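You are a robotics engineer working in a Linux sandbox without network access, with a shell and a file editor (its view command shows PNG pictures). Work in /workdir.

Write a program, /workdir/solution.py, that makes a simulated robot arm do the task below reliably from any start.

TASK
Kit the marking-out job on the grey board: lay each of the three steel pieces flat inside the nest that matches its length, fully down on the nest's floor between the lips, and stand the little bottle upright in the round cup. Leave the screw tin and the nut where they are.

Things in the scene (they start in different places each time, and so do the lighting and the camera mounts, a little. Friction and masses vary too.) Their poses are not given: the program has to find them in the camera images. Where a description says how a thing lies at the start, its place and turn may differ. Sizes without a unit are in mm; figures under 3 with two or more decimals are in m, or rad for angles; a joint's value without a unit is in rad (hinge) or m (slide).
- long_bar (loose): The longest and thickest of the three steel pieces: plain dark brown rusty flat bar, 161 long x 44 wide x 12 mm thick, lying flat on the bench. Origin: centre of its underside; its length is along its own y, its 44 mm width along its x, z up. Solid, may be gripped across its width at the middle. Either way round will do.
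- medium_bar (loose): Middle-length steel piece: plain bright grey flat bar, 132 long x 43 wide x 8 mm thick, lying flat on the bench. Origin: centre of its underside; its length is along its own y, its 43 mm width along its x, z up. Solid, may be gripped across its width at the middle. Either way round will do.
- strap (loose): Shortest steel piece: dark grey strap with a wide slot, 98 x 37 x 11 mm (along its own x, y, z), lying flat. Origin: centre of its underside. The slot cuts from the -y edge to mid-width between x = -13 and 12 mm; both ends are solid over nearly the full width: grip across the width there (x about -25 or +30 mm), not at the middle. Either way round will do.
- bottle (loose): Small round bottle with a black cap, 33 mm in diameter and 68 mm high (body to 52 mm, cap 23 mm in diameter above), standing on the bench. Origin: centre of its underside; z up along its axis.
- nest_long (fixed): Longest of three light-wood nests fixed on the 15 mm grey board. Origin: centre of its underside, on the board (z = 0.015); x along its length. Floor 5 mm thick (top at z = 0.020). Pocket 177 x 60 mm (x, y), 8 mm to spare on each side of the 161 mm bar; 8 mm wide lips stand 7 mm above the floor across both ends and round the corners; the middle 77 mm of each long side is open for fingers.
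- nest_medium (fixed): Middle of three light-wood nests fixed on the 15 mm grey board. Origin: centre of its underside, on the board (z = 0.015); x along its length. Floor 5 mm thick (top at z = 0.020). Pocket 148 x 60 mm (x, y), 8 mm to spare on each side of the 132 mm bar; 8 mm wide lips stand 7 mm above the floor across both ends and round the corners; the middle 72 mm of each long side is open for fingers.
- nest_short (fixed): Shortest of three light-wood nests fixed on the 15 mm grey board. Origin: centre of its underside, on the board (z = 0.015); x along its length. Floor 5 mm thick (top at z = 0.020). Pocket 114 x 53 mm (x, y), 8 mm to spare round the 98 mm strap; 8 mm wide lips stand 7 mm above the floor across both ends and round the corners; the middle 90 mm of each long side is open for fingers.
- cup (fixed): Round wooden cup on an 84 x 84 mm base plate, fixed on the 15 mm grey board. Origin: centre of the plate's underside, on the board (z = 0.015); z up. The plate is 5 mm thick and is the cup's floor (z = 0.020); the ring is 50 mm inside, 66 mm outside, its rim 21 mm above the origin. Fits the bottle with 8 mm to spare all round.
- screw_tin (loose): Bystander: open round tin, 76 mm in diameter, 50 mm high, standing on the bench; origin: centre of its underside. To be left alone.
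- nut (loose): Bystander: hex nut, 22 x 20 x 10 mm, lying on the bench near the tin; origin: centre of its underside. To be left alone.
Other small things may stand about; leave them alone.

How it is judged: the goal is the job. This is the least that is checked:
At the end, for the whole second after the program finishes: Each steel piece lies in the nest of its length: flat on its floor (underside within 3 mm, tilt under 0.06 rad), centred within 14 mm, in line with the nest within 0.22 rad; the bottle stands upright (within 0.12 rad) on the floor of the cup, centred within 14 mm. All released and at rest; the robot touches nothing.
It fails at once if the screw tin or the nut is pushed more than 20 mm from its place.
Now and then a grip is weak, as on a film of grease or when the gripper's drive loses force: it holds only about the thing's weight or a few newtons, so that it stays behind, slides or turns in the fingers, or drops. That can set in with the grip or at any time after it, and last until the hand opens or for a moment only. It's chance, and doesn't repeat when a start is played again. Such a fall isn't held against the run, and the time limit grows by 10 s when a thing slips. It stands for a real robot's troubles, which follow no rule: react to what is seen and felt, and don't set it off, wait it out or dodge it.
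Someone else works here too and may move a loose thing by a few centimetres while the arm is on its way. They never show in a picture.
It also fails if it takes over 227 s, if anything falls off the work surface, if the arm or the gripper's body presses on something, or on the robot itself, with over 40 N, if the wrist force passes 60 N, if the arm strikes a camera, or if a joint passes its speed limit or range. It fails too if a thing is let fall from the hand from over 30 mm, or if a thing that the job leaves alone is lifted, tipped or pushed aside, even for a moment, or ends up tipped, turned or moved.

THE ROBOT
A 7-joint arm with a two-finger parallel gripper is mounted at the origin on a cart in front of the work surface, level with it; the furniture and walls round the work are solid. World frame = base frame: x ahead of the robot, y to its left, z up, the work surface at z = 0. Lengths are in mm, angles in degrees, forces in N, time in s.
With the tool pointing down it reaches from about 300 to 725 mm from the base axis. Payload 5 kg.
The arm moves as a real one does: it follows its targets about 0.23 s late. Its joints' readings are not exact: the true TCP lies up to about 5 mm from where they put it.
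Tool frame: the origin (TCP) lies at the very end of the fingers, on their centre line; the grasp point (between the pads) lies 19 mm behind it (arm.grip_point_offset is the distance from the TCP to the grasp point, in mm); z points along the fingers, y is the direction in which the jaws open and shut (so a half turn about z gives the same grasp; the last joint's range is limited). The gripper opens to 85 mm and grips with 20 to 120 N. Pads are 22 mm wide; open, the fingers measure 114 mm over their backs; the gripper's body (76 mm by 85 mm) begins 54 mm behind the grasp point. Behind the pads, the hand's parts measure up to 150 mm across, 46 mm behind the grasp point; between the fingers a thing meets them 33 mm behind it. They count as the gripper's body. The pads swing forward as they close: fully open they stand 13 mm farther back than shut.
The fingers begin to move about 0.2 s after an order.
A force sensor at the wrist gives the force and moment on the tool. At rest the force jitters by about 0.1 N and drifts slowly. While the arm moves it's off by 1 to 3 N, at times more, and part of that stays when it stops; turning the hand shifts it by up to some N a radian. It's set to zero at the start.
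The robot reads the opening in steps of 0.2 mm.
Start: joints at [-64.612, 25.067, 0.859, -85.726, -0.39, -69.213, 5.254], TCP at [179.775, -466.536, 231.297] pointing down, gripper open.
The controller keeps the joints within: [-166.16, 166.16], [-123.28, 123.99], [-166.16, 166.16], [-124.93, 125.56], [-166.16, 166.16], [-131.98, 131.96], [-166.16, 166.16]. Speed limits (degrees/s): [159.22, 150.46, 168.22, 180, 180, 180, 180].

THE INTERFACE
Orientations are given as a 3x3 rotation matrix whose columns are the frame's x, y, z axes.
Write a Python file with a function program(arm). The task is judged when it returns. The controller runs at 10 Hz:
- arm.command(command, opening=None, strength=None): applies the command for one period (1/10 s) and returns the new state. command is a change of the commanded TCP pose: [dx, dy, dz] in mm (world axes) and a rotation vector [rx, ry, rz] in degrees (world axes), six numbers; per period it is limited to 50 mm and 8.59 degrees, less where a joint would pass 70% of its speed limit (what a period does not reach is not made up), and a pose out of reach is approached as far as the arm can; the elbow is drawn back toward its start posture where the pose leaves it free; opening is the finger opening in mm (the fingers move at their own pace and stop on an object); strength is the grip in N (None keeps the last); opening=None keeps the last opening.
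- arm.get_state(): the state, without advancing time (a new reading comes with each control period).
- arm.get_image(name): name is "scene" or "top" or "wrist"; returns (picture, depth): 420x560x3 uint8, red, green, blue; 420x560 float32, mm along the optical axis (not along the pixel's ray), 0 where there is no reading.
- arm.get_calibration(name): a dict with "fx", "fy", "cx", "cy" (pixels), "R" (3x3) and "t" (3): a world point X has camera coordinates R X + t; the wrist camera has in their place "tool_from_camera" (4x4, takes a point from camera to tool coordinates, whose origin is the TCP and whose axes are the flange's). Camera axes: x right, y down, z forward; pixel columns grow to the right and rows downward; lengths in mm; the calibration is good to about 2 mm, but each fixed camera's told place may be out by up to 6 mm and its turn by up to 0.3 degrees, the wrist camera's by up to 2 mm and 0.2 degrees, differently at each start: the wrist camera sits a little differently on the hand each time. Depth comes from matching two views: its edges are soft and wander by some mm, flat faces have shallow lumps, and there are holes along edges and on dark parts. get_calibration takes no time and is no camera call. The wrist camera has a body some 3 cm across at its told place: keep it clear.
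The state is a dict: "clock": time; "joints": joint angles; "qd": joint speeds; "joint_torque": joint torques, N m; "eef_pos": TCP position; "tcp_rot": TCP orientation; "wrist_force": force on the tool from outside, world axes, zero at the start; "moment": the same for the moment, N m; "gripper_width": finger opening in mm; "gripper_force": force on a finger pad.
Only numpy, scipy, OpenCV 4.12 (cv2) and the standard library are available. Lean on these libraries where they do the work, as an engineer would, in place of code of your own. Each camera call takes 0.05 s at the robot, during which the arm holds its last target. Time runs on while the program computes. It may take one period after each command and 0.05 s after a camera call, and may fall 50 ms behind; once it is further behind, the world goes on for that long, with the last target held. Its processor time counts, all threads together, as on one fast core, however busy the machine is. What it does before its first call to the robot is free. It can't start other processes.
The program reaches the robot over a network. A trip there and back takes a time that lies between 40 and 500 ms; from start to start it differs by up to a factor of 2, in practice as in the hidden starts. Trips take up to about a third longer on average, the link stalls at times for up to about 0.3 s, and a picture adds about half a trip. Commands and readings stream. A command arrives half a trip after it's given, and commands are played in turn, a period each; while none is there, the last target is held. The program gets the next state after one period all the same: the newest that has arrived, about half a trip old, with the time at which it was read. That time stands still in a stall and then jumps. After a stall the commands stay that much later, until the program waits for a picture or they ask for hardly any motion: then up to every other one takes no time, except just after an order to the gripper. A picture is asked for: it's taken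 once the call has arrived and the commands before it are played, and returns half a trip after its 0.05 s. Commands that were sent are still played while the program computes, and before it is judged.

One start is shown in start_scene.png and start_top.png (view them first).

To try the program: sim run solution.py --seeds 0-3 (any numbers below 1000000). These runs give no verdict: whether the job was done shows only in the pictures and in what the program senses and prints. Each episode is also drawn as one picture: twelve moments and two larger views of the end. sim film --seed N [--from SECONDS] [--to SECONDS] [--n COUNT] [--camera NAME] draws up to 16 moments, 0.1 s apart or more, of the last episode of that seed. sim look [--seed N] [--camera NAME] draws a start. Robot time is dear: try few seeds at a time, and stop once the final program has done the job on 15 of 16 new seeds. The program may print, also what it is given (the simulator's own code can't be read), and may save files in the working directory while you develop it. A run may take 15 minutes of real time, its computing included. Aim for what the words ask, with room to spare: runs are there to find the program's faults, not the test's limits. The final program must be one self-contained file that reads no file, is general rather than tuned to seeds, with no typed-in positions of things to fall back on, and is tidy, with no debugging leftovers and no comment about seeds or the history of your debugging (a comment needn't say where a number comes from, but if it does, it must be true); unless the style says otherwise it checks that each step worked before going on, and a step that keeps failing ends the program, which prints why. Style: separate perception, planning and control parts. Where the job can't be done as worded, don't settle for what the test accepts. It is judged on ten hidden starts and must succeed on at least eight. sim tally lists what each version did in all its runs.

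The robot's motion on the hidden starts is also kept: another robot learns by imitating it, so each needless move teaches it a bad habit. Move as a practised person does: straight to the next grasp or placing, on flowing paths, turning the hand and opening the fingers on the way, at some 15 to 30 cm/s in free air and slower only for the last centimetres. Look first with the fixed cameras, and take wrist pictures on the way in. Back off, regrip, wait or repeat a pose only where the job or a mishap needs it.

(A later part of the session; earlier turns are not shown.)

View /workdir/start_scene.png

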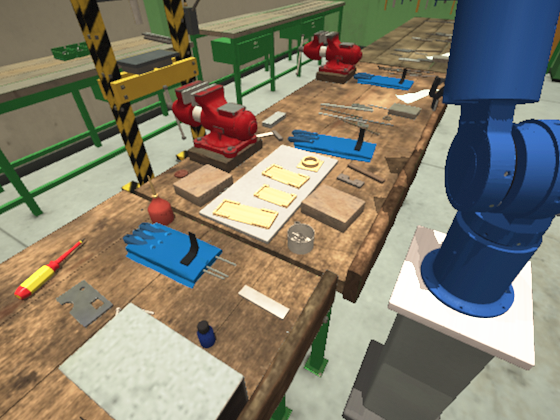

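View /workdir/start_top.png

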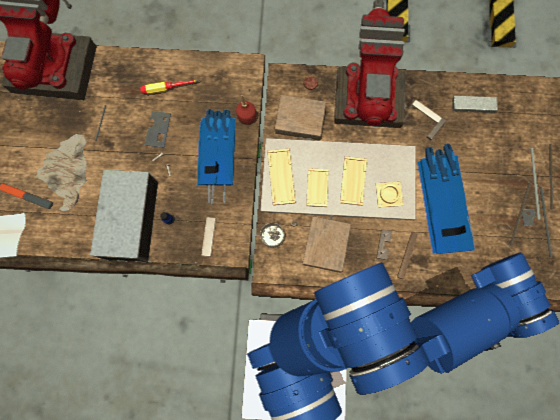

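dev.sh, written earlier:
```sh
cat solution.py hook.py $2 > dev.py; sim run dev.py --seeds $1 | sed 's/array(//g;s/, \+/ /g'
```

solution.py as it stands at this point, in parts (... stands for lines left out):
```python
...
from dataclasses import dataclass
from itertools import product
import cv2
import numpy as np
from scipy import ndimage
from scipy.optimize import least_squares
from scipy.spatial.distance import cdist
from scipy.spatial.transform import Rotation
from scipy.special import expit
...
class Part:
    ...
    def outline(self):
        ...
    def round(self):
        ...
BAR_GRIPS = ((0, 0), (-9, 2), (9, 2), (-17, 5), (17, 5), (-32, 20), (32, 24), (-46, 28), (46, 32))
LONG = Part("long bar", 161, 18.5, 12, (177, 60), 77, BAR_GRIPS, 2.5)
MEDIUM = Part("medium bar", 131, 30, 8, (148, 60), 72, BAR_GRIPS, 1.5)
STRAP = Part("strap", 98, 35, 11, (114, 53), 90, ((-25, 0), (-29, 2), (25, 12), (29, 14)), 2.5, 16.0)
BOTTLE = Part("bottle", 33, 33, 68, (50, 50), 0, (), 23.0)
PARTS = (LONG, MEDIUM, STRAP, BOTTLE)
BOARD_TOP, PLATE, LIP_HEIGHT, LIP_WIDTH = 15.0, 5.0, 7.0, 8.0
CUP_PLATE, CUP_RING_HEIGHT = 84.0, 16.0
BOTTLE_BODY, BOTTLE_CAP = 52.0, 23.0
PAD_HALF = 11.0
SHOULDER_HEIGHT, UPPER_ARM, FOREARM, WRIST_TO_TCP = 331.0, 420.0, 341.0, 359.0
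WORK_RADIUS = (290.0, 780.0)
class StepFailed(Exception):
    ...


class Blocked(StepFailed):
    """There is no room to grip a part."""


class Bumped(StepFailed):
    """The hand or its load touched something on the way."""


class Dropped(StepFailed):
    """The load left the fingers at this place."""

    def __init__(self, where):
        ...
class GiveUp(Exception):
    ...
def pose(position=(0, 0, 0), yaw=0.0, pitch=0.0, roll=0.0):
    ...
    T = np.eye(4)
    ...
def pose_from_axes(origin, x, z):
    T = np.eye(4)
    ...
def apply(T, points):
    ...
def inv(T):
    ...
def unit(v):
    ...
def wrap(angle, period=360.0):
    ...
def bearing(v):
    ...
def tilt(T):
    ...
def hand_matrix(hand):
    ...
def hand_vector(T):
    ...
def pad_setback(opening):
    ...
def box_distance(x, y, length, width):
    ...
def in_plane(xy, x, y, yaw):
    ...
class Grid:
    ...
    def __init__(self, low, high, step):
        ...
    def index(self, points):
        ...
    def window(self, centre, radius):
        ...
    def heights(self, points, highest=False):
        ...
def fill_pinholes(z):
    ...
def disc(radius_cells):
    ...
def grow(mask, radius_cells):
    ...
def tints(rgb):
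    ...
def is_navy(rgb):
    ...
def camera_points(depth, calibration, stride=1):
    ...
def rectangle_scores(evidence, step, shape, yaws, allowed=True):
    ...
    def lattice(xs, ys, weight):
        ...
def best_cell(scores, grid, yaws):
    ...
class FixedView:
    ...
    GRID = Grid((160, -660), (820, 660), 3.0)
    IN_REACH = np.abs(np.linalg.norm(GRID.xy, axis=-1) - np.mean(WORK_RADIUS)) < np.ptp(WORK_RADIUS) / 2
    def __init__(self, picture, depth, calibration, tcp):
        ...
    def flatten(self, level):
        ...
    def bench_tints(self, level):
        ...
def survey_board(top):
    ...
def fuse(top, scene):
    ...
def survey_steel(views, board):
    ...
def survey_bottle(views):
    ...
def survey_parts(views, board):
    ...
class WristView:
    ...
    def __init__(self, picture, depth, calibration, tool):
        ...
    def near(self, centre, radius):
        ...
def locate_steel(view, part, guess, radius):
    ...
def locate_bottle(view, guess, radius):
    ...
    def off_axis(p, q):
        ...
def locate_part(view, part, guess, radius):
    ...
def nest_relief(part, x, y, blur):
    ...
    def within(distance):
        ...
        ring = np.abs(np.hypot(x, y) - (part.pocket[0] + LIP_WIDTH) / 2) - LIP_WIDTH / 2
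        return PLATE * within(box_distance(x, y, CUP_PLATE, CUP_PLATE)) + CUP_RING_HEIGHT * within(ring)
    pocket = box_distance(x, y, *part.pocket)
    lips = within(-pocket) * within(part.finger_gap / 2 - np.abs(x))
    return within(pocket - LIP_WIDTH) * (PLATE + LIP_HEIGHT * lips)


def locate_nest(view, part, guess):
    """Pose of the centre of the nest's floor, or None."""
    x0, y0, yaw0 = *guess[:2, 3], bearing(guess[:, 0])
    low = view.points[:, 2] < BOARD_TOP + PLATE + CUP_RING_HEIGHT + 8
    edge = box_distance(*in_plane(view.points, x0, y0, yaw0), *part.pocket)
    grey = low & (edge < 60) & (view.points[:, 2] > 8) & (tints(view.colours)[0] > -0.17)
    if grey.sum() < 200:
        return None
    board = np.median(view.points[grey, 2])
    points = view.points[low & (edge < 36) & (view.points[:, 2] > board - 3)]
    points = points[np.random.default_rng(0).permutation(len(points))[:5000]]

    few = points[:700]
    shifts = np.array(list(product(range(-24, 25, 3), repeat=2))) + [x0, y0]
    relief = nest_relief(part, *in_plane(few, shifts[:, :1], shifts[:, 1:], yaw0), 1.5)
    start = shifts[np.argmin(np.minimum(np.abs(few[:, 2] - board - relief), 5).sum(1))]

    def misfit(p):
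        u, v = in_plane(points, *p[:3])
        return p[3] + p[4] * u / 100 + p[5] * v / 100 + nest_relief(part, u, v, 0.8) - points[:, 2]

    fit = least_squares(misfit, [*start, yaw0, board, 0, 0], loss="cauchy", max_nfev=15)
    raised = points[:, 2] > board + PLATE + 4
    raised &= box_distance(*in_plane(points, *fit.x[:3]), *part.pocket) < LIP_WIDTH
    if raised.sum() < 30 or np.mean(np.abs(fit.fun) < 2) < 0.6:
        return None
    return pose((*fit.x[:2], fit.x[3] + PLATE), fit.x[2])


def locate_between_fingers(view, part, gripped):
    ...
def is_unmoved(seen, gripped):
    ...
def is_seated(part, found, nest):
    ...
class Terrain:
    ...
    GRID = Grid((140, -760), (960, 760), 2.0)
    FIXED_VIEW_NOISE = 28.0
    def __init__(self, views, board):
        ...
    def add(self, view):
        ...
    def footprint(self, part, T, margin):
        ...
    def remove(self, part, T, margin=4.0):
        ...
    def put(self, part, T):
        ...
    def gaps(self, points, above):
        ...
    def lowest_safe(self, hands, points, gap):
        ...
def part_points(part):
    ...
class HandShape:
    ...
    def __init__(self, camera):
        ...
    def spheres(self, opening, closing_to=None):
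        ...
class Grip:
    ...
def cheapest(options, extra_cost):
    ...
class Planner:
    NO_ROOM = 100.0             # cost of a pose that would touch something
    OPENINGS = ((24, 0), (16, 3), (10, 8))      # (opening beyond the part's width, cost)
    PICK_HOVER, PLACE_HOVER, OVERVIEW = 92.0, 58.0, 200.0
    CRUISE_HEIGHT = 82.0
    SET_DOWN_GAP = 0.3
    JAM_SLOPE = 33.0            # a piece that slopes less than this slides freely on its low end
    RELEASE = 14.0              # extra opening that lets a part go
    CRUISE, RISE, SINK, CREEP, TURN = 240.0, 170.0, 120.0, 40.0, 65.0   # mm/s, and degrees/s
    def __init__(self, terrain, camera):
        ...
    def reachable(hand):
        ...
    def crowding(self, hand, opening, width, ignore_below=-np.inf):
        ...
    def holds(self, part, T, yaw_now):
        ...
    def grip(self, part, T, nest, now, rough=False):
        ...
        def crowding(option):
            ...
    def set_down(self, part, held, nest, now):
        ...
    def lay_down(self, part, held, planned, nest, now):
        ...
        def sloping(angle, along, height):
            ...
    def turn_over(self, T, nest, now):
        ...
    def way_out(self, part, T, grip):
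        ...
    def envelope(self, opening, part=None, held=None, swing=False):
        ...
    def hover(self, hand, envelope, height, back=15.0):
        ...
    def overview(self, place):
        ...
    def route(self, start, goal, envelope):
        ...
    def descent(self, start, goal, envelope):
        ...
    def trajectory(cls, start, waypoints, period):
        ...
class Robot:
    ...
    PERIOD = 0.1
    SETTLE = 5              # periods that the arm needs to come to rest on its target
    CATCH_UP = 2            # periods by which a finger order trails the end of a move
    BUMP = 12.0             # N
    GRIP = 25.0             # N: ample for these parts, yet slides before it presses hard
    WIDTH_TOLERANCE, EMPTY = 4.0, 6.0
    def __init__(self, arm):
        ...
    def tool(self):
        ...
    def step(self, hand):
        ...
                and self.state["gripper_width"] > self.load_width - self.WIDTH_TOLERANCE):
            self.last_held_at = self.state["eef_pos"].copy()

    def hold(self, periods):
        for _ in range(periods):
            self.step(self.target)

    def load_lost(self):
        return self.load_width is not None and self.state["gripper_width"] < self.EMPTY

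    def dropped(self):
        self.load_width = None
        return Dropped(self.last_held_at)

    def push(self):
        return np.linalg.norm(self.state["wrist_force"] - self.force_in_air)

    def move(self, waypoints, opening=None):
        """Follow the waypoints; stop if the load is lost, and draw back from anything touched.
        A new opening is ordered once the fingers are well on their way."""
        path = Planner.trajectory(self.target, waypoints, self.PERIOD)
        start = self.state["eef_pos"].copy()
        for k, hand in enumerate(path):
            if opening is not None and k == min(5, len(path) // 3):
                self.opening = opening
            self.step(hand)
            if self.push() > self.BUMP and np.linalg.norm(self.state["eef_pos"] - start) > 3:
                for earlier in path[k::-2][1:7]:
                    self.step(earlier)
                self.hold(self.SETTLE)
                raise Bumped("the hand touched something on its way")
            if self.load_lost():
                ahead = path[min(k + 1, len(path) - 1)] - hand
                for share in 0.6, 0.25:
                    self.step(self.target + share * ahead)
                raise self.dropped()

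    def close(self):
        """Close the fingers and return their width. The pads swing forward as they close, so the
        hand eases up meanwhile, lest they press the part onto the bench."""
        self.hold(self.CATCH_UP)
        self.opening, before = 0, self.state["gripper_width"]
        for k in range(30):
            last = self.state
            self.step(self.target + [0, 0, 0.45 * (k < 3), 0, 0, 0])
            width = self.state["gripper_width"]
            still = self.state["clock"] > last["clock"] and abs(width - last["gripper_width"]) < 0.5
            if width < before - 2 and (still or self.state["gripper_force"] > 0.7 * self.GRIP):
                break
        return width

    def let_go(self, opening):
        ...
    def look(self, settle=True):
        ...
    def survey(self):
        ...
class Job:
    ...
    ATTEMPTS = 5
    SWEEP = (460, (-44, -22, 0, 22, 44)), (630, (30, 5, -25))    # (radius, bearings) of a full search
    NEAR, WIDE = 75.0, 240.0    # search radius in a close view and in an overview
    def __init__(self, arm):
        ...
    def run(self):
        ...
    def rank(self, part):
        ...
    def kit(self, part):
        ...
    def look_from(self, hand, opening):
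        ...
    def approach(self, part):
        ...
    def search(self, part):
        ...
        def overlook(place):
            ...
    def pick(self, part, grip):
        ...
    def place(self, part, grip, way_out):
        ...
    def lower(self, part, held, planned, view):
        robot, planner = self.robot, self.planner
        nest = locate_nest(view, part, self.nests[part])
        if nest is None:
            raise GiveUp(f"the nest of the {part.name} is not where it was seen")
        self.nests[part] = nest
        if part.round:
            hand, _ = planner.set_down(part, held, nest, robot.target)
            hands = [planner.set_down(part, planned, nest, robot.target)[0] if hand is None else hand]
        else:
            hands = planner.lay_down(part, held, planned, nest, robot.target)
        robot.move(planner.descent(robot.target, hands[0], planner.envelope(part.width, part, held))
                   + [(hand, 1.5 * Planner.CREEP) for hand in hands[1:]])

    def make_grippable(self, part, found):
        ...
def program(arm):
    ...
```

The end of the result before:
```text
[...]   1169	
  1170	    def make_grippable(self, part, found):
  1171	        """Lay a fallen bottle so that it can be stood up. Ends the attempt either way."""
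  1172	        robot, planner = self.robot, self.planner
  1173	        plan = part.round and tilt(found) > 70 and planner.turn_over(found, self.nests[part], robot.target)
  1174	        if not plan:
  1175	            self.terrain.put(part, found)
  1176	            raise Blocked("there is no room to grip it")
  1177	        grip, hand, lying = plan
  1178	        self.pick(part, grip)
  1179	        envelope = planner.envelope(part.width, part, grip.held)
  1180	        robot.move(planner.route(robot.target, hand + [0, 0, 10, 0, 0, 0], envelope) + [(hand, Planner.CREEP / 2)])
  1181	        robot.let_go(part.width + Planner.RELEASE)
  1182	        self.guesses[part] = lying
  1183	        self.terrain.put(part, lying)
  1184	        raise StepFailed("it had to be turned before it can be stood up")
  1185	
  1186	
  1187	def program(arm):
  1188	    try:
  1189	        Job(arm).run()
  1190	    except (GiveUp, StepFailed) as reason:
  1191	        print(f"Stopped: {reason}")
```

```bash
cd /workdir; python3 - <<'E'
exec(open('ed.py').read())
between("    def load_lost","    def dropped",'''    def load_lost(self):
        return self.load_width is not None and self.state["gripper_width"] < self.EMPTY

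    def load_slipping(self):
        return (self.load_width is not None and self.state["gripper_force"] < 1
                and self.state["gripper_width"] < self.load_width - 2)

''')
between("            if self.push() > self.BUMP and","    def close(",'''            bumped = self.push() > self.BUMP and np.linalg.norm(self.state["eef_pos"] - start) > 3
            if bumped or self.load_slipping() or self.load_lost():
                ahead = path[min(k + 1, len(path) - 1)] - hand
                if bumped or hand[2] < 60 and hand[2] < path[0, 2]:
                    for earlier in path[k::-2][1:7]:
                        self.step(earlier)
                else:
                    for share in 0.6, 0.25:
                        self.step(self.target + share * ahead)
                self.hold(self.CATCH_UP)
                if self.load_lost() or self.load_slipping():
                    raise self.dropped()
                if self.load_width:
                    self.load_width = self.state["gripper_width"]
                raise Bumped("the hand touched something" if bumped else "it moved in the fingers")

''')
rep('''stop if the load is lost, and draw back from anything touched.
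        A new opening''','''if the load slips, stop, and draw back from anything touched or
        about to be. A new opening''')
rep('''"""The hand or its load touched something on the way."""''','''"""A move was broken off: something was touched, or the load shifted."""''')
rep("                if bumped or hand[2] < 60 and hand[2] < path[0, 2]:","                if bumped or hand[2] < min(Planner.CRUISE_HEIGHT, path[0, 2]):")
save()
E
(cat inj.py; echo "PLAN={STRAP:((0,1),14,0.55),BOTTLE:((4,8),3,10)}") > i1.py
time bash dev.sh 5-7 i1.py | grep -v -e "locate_nest" -e Gimbal
```

```text
seed 5: ran (58.77 s 0.85 s of it while the program computed)
  peaks (forces smoothed over 0.04 s; joint_speed as a share of its limit): {'wrist_N': 19.4 'joint_speed': 0.69}
  printed:
    data/r49589
      3.6 locate_part ('medium bar' [ 389.  -358.9 -2.7 6.9 0.  0. ]) [ 1.  -4.9]))
       grip [ 389.  -358.9   -2.     6.9    0.    -0. ] 54 held [   0.    -0.     0.7    0.     0.  -180. ]
      5.8   width 29.11 push 13.2
      9.1 locate_between_fingers [ -0.5   0.    2.5   0.   -0.3 180. ]
     11.3 locate_between_fingers [ -0.5   0.    3.3   0.   -0.4 180. ]
       seated True [ 0.2 -0.3  0.1 -0.   0.4  0. ]
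    medium bar: in place
     14.2 locate_part ('long bar' [ 391.3 -240.8 -2.3 -17.6 0.  0. ]) [-8.7 -0.8]))
       grip [ 391.3 -240.8    0.1  -17.6    0.    -0. ] 42.5 held [   0.    -0.     2.4    0.     0.  -180. ]
     16.2   width 19.27 push 17.7
     18.9 locate_between_fingers [ -0.7   0.    3.9   0.   -0.3 180. ]
     21.1 locate_between_fingers [ -0.    0.    4.4   0.   -0.3 180. ]
       seated True [ 0.8 -0.8  0.8 -0.   0.2 -0. ]
    long bar: in place
     25.2 locate_part ('strap' [396.5 225.1 -2.9 -4.7 0.  0. ]) [ 2.5 -2.9]))
       grip [371.6 227.1  -1.7  -4.7   0.   -0. ] 59 held [  25.    -0.     1.2    0.     0.  -180. ]
     27.4   width 33.825 push 1.8
       INJECT strap 0 14 0.55
     30.3 locate_between_fingers [ 20.3   0.   17.7   0.  -33.3 180. ]
     33.0 locate_between_fingers [ 25.    0.   14.9   0.   -0.9 180. ]
       seated True [-2.6 -0.7  0.6 -0.1  0.9 -0.1]
    strap: in place
     36.2 locate_part ('bottle' [396.9 402.  -3.2 0.  0.  0. ]) [8.9 3. ]))
       grip [396.9 402.   19.8  -5.5   0.   -0. ] 57 held [  0.   -0.   23.   -5.5   0.  180. ]
     38.3   width 31.775 push 17.8
       INJECT bottle 6 3 10
    bottle: it slipped from the fingers
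     42.6 locate_part ('bottle' [429.1 314.6 13.6 -75.2 89.8 -0. ]) [ 17.5 -51.6]))
     46.5 locate_part ('bottle' [ 426.5 316.2 16.1 104.8 89.1 -180. ]) [-2.5 1.6]))
       grip [434.1 287.6   9.3 104.8  45.9   0. ] 57 held [ 25.5  -0.   16.5 180.  -45.  180. ]
     48.5   width 31.57 push 2.5
     52.0 locate_between_fingers None
     54.2 locate_between_fingers None
    bottle: it could not be seen to lie right in its nest
     56.4 locate_part ('bottle' [ 611.8 -162.8 14.9 0.  0.  0. ]) [-0.1 2.1]))
       seated True [ 0.2  2.1 -3.1 -6.6  0.   0. ]
    bottle: in place
seed 6: ran (77.97 s 1.38 s of it while the program computed)
  peaks (forces smoothed over 0.04 s; joint_speed as a share of its limit): {'wrist_N': 40.29 'joint_speed': 0.31}
  printed:
    data/r662
      3.7 locate_part ('medium bar' [ 396.4 -312.2 0.7 0.9 0.  0. ]) [-3.6 -0.2]))
       grip [ 396.4 -312.2    1.4    0.9    0.    -0. ] 54 held [   0.    -0.     0.7    0.     0.  -180. ]
      5.9   width 28.7 push 2.9
      8.9 locate_between_fingers [ -1.7   0.    2.8   0.   -0.4 180. ]
     11.0 locate_between_fingers [ -0.5   0.    3.7   0.   -0.6 180. ]
       seated True [ 1.5  0.5 -0.1  0.   0.5  0.1]
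    medium bar: in place
     13.7 locate_part ('strap' [ 420.1 -200.9 0.9 -6.2 0.  0. ]) [-3.9 0.1]))
       grip [ 395.2 -198.2    2.1   -6.2    0.    -0. ] 59 held [  25.    -0.     1.2    0.     0.  -180. ]
     15.9   width 33.825 push 22.9
       INJECT strap 0 14 0.55
     18.6 locate_between_fingers [ -7.9   0.   37.5   0.  -84.4 180. ]
     24.4 locate_between_fingers [-65.8   0.   26.9   0.   16.9 180. ]
    strap: it could not be seen to lie right in its nest
     26.1 locate_part ('strap' None None)
    strap: it is not where it was expected
     27.9 locate_part ('strap' None None)
     32.3 locate_part ('strap' None None)
     35.5 locate_part ('strap' [ 459.3 -310.  8.  9.1 -8.5 0. ]) [128.4 9.6]))
     37.8 locate_part ('strap' [ 459.4 -307.3 7.2 9.5 -8.9 0. ]) [0.1 2.7]))
       grip [ 434.8 -311.4    4.5    9.5    8.9   -0. ] 59 held [  25.    -0.     1.2    0.     0.  -180. ]
     40.0   width 33.825 push 2.0
     42.2 locate_between_fingers [ 24.7   0.    2.3   0.   -0.6 180. ]
     44.6 locate_between_fingers [ 24.7   0.    2.7   0.   -0.4 180. ]
       seated True [0.6 1.2 0.  0.1 0.4 0. ]
    strap: in place
     49.0 locate_part ('long bar' [477.9 372.1 0.2 -32.5 0.  0. ]) [ 2.9 -2.9]))
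       grip [477.9 372.1   2.6 -32.5   0.   -0. ] 42.5 held [   0.    -0.     2.4    0.     0.  -180. ]
     51.1   width 19.064999999999998 push 15.7
     55.1 locate_between_fingers [ -0.6   0.    3.3   0.   -0.  180. ]
     57.2 locate_between_fingers [ -0.1   0.    4.4   0.   -0.3 180. ]
       seated True [ 0.1 -0.6 -0.5  0.   0.3 -0. ]
    long bar: in place
     60.6 locate_part ('bottle' [472.8 226.1 0.4 0.  0.  0. ]) [6.8 1.1]))
       grip [472.8 226.1  23.4  -2.4   0.   -0. ] 57 held [  0.   -0.   23.   -2.4   0.  180. ]
     62.8   width 31.57 push 5.7
       INJECT bottle 4 3 10
    bottle: it slipped from the fingers
     66.7 locate_part ('bottle' [490.  209.7 2.5 0.  0.  0. ]) [ 14.1 -11.1]))
     68.3 locate_part ('bottle' [487.3 210.3 -0.5 0.  0.  0. ]) [-2.7 0.7]))
       grip [487.3 210.3  22.5  24.9  -0.   -0. ] 57 held [ -0.   -0.   23.   24.9   0.  180. ]
     70.8   width 31.365 push 8.8
     73.3 locate_between_fingers [ -0.6   0.   20.4   0.    2.  180. ]
     75.5 locate_between_fingers [ -0.5   0.   22.3   0.    1.5 180. ]
       seated True [ 0.4 -0.4  1.5 99.9 -1.5  0. ]
    bottle: in place
seed 7: stopped at 53.52 s: the force at the wrist passed 60 N (53.52 s 1.16 s of it while the program computed)
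  peaks (forces smoothed over 0.04 s; joint_speed as a share of its limit): {'wrist_N': 60.54 'joint_speed': 0.49}
  printed:
    data/r20753
      4.0 locate_part ('medium bar' [ 386.3 -260.2 -0.8 -11.3 0.  0. ]) [-1.7 -5.2]))
       grip [ 386.3 -260.2   -0.1  -11.3    0.    -0. ] 54 held [   0.    -0.     0.7    0.     0.  -180. ]
      6.3   width 28.905 push 2.8
      9.3 locate_between_fingers [ -3.8   0.    2.8   0.   -0.5 180. ]
     11.8 locate_between_fingers [ -3.2   0.    3.2   0.   -0.5 180. ]
       seated True [-0.2 -0.4  0.1  0.   0.5 -0. ]
    medium bar: in place
     14.9 locate_part ('strap' [497.1 289.9 -3.4 4.9 0.  0. ]) [-1.9 -7.1]))
       grip [472.2 287.8  -2.2   4.9   0.   -0. ] 59 held [  25.    -0.     1.2    0.     0.  -180. ]
     17.2   width 34.03 push 15.8
       way out [-34.6  20.    3. ]
       INJECT strap 0 14 0.55
     20.7 locate_between_fingers [ -1.8   0.   27.8   0.  -76.  180. ]
     26.1 locate_between_fingers [ 25.    0.   16.8   0.   -3.4 180. ]
       seated False [-3.5 -0.4  1.5  0.   3.4 -0. ]
    strap: it could not be seen to lie right in its nest
     27.8 locate_part ('strap' [595.3 86.4 19.3 -4.5 0.  0. ]) [-2.8 -0.8]))
       seated True [-2.7 -1.   1.  -0.2  0.   0. ]
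    strap: in place
     30.6 locate_part ('long bar' [478.7 396.5 -1.7 -27.8 0.  0. ]) [-2.3 -2.5]))
       grip [478.7 396.5   0.6 -27.8   0.   -0. ] 42.5 held [   0.    -0.     2.4    0.     0.  -180. ]
     32.9   width 19.064999999999998 push 15.6
     36.9 locate_between_fingers [  0.    0.    3.2   0.   -0.1 180. ]
     39.1 locate_between_fingers [  0.5   0.    4.    0.   -0.4 180. ]
       seated True [ 0.4 -0.7 -0.   0.   0.4 -0.1]
    long bar: in place
     42.2 locate_part ('bottle' [ 354.4 -400.  -1.9 0.  0.  0. ]) [ -3.6 -10. ]))
       grip [ 354.4 -400.    21.1  -20.5    0.    -0. ] 57 held [ -0.   -0.   23.  -20.5   0.  180. ]
     44.6   width 31.775 push 16.8
       INJECT bottle 7 3 10
    bottle: it slipped from the fingers
     49.5 locate_part ('bottle' [ 400.4 -394.7 13.1 -68.6 68.6 0. ]) [34.4 3.3]))
     51.4 locate_part ('bottle' [ 401.  -394.9 13.3 -68.6 70.8 0. ]) [ 0.6 -0.2]))
       grip [ 412.  -422.9   17.   -68.6  -25.8   -0. ] 57 held [-25.5  -0.   16.5  -0.  -45.  180. ]
seed 5 drawn picture: /workdir/pics/film_29_5.png
seed 6 drawn picture: /workdir/pics/film_29_6.png
seed 7 drawn picture: /workdir/pics/film_29_7.png
3 run

real	2m13.048s
user	0m0.062s
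sys	0m0.025s
```

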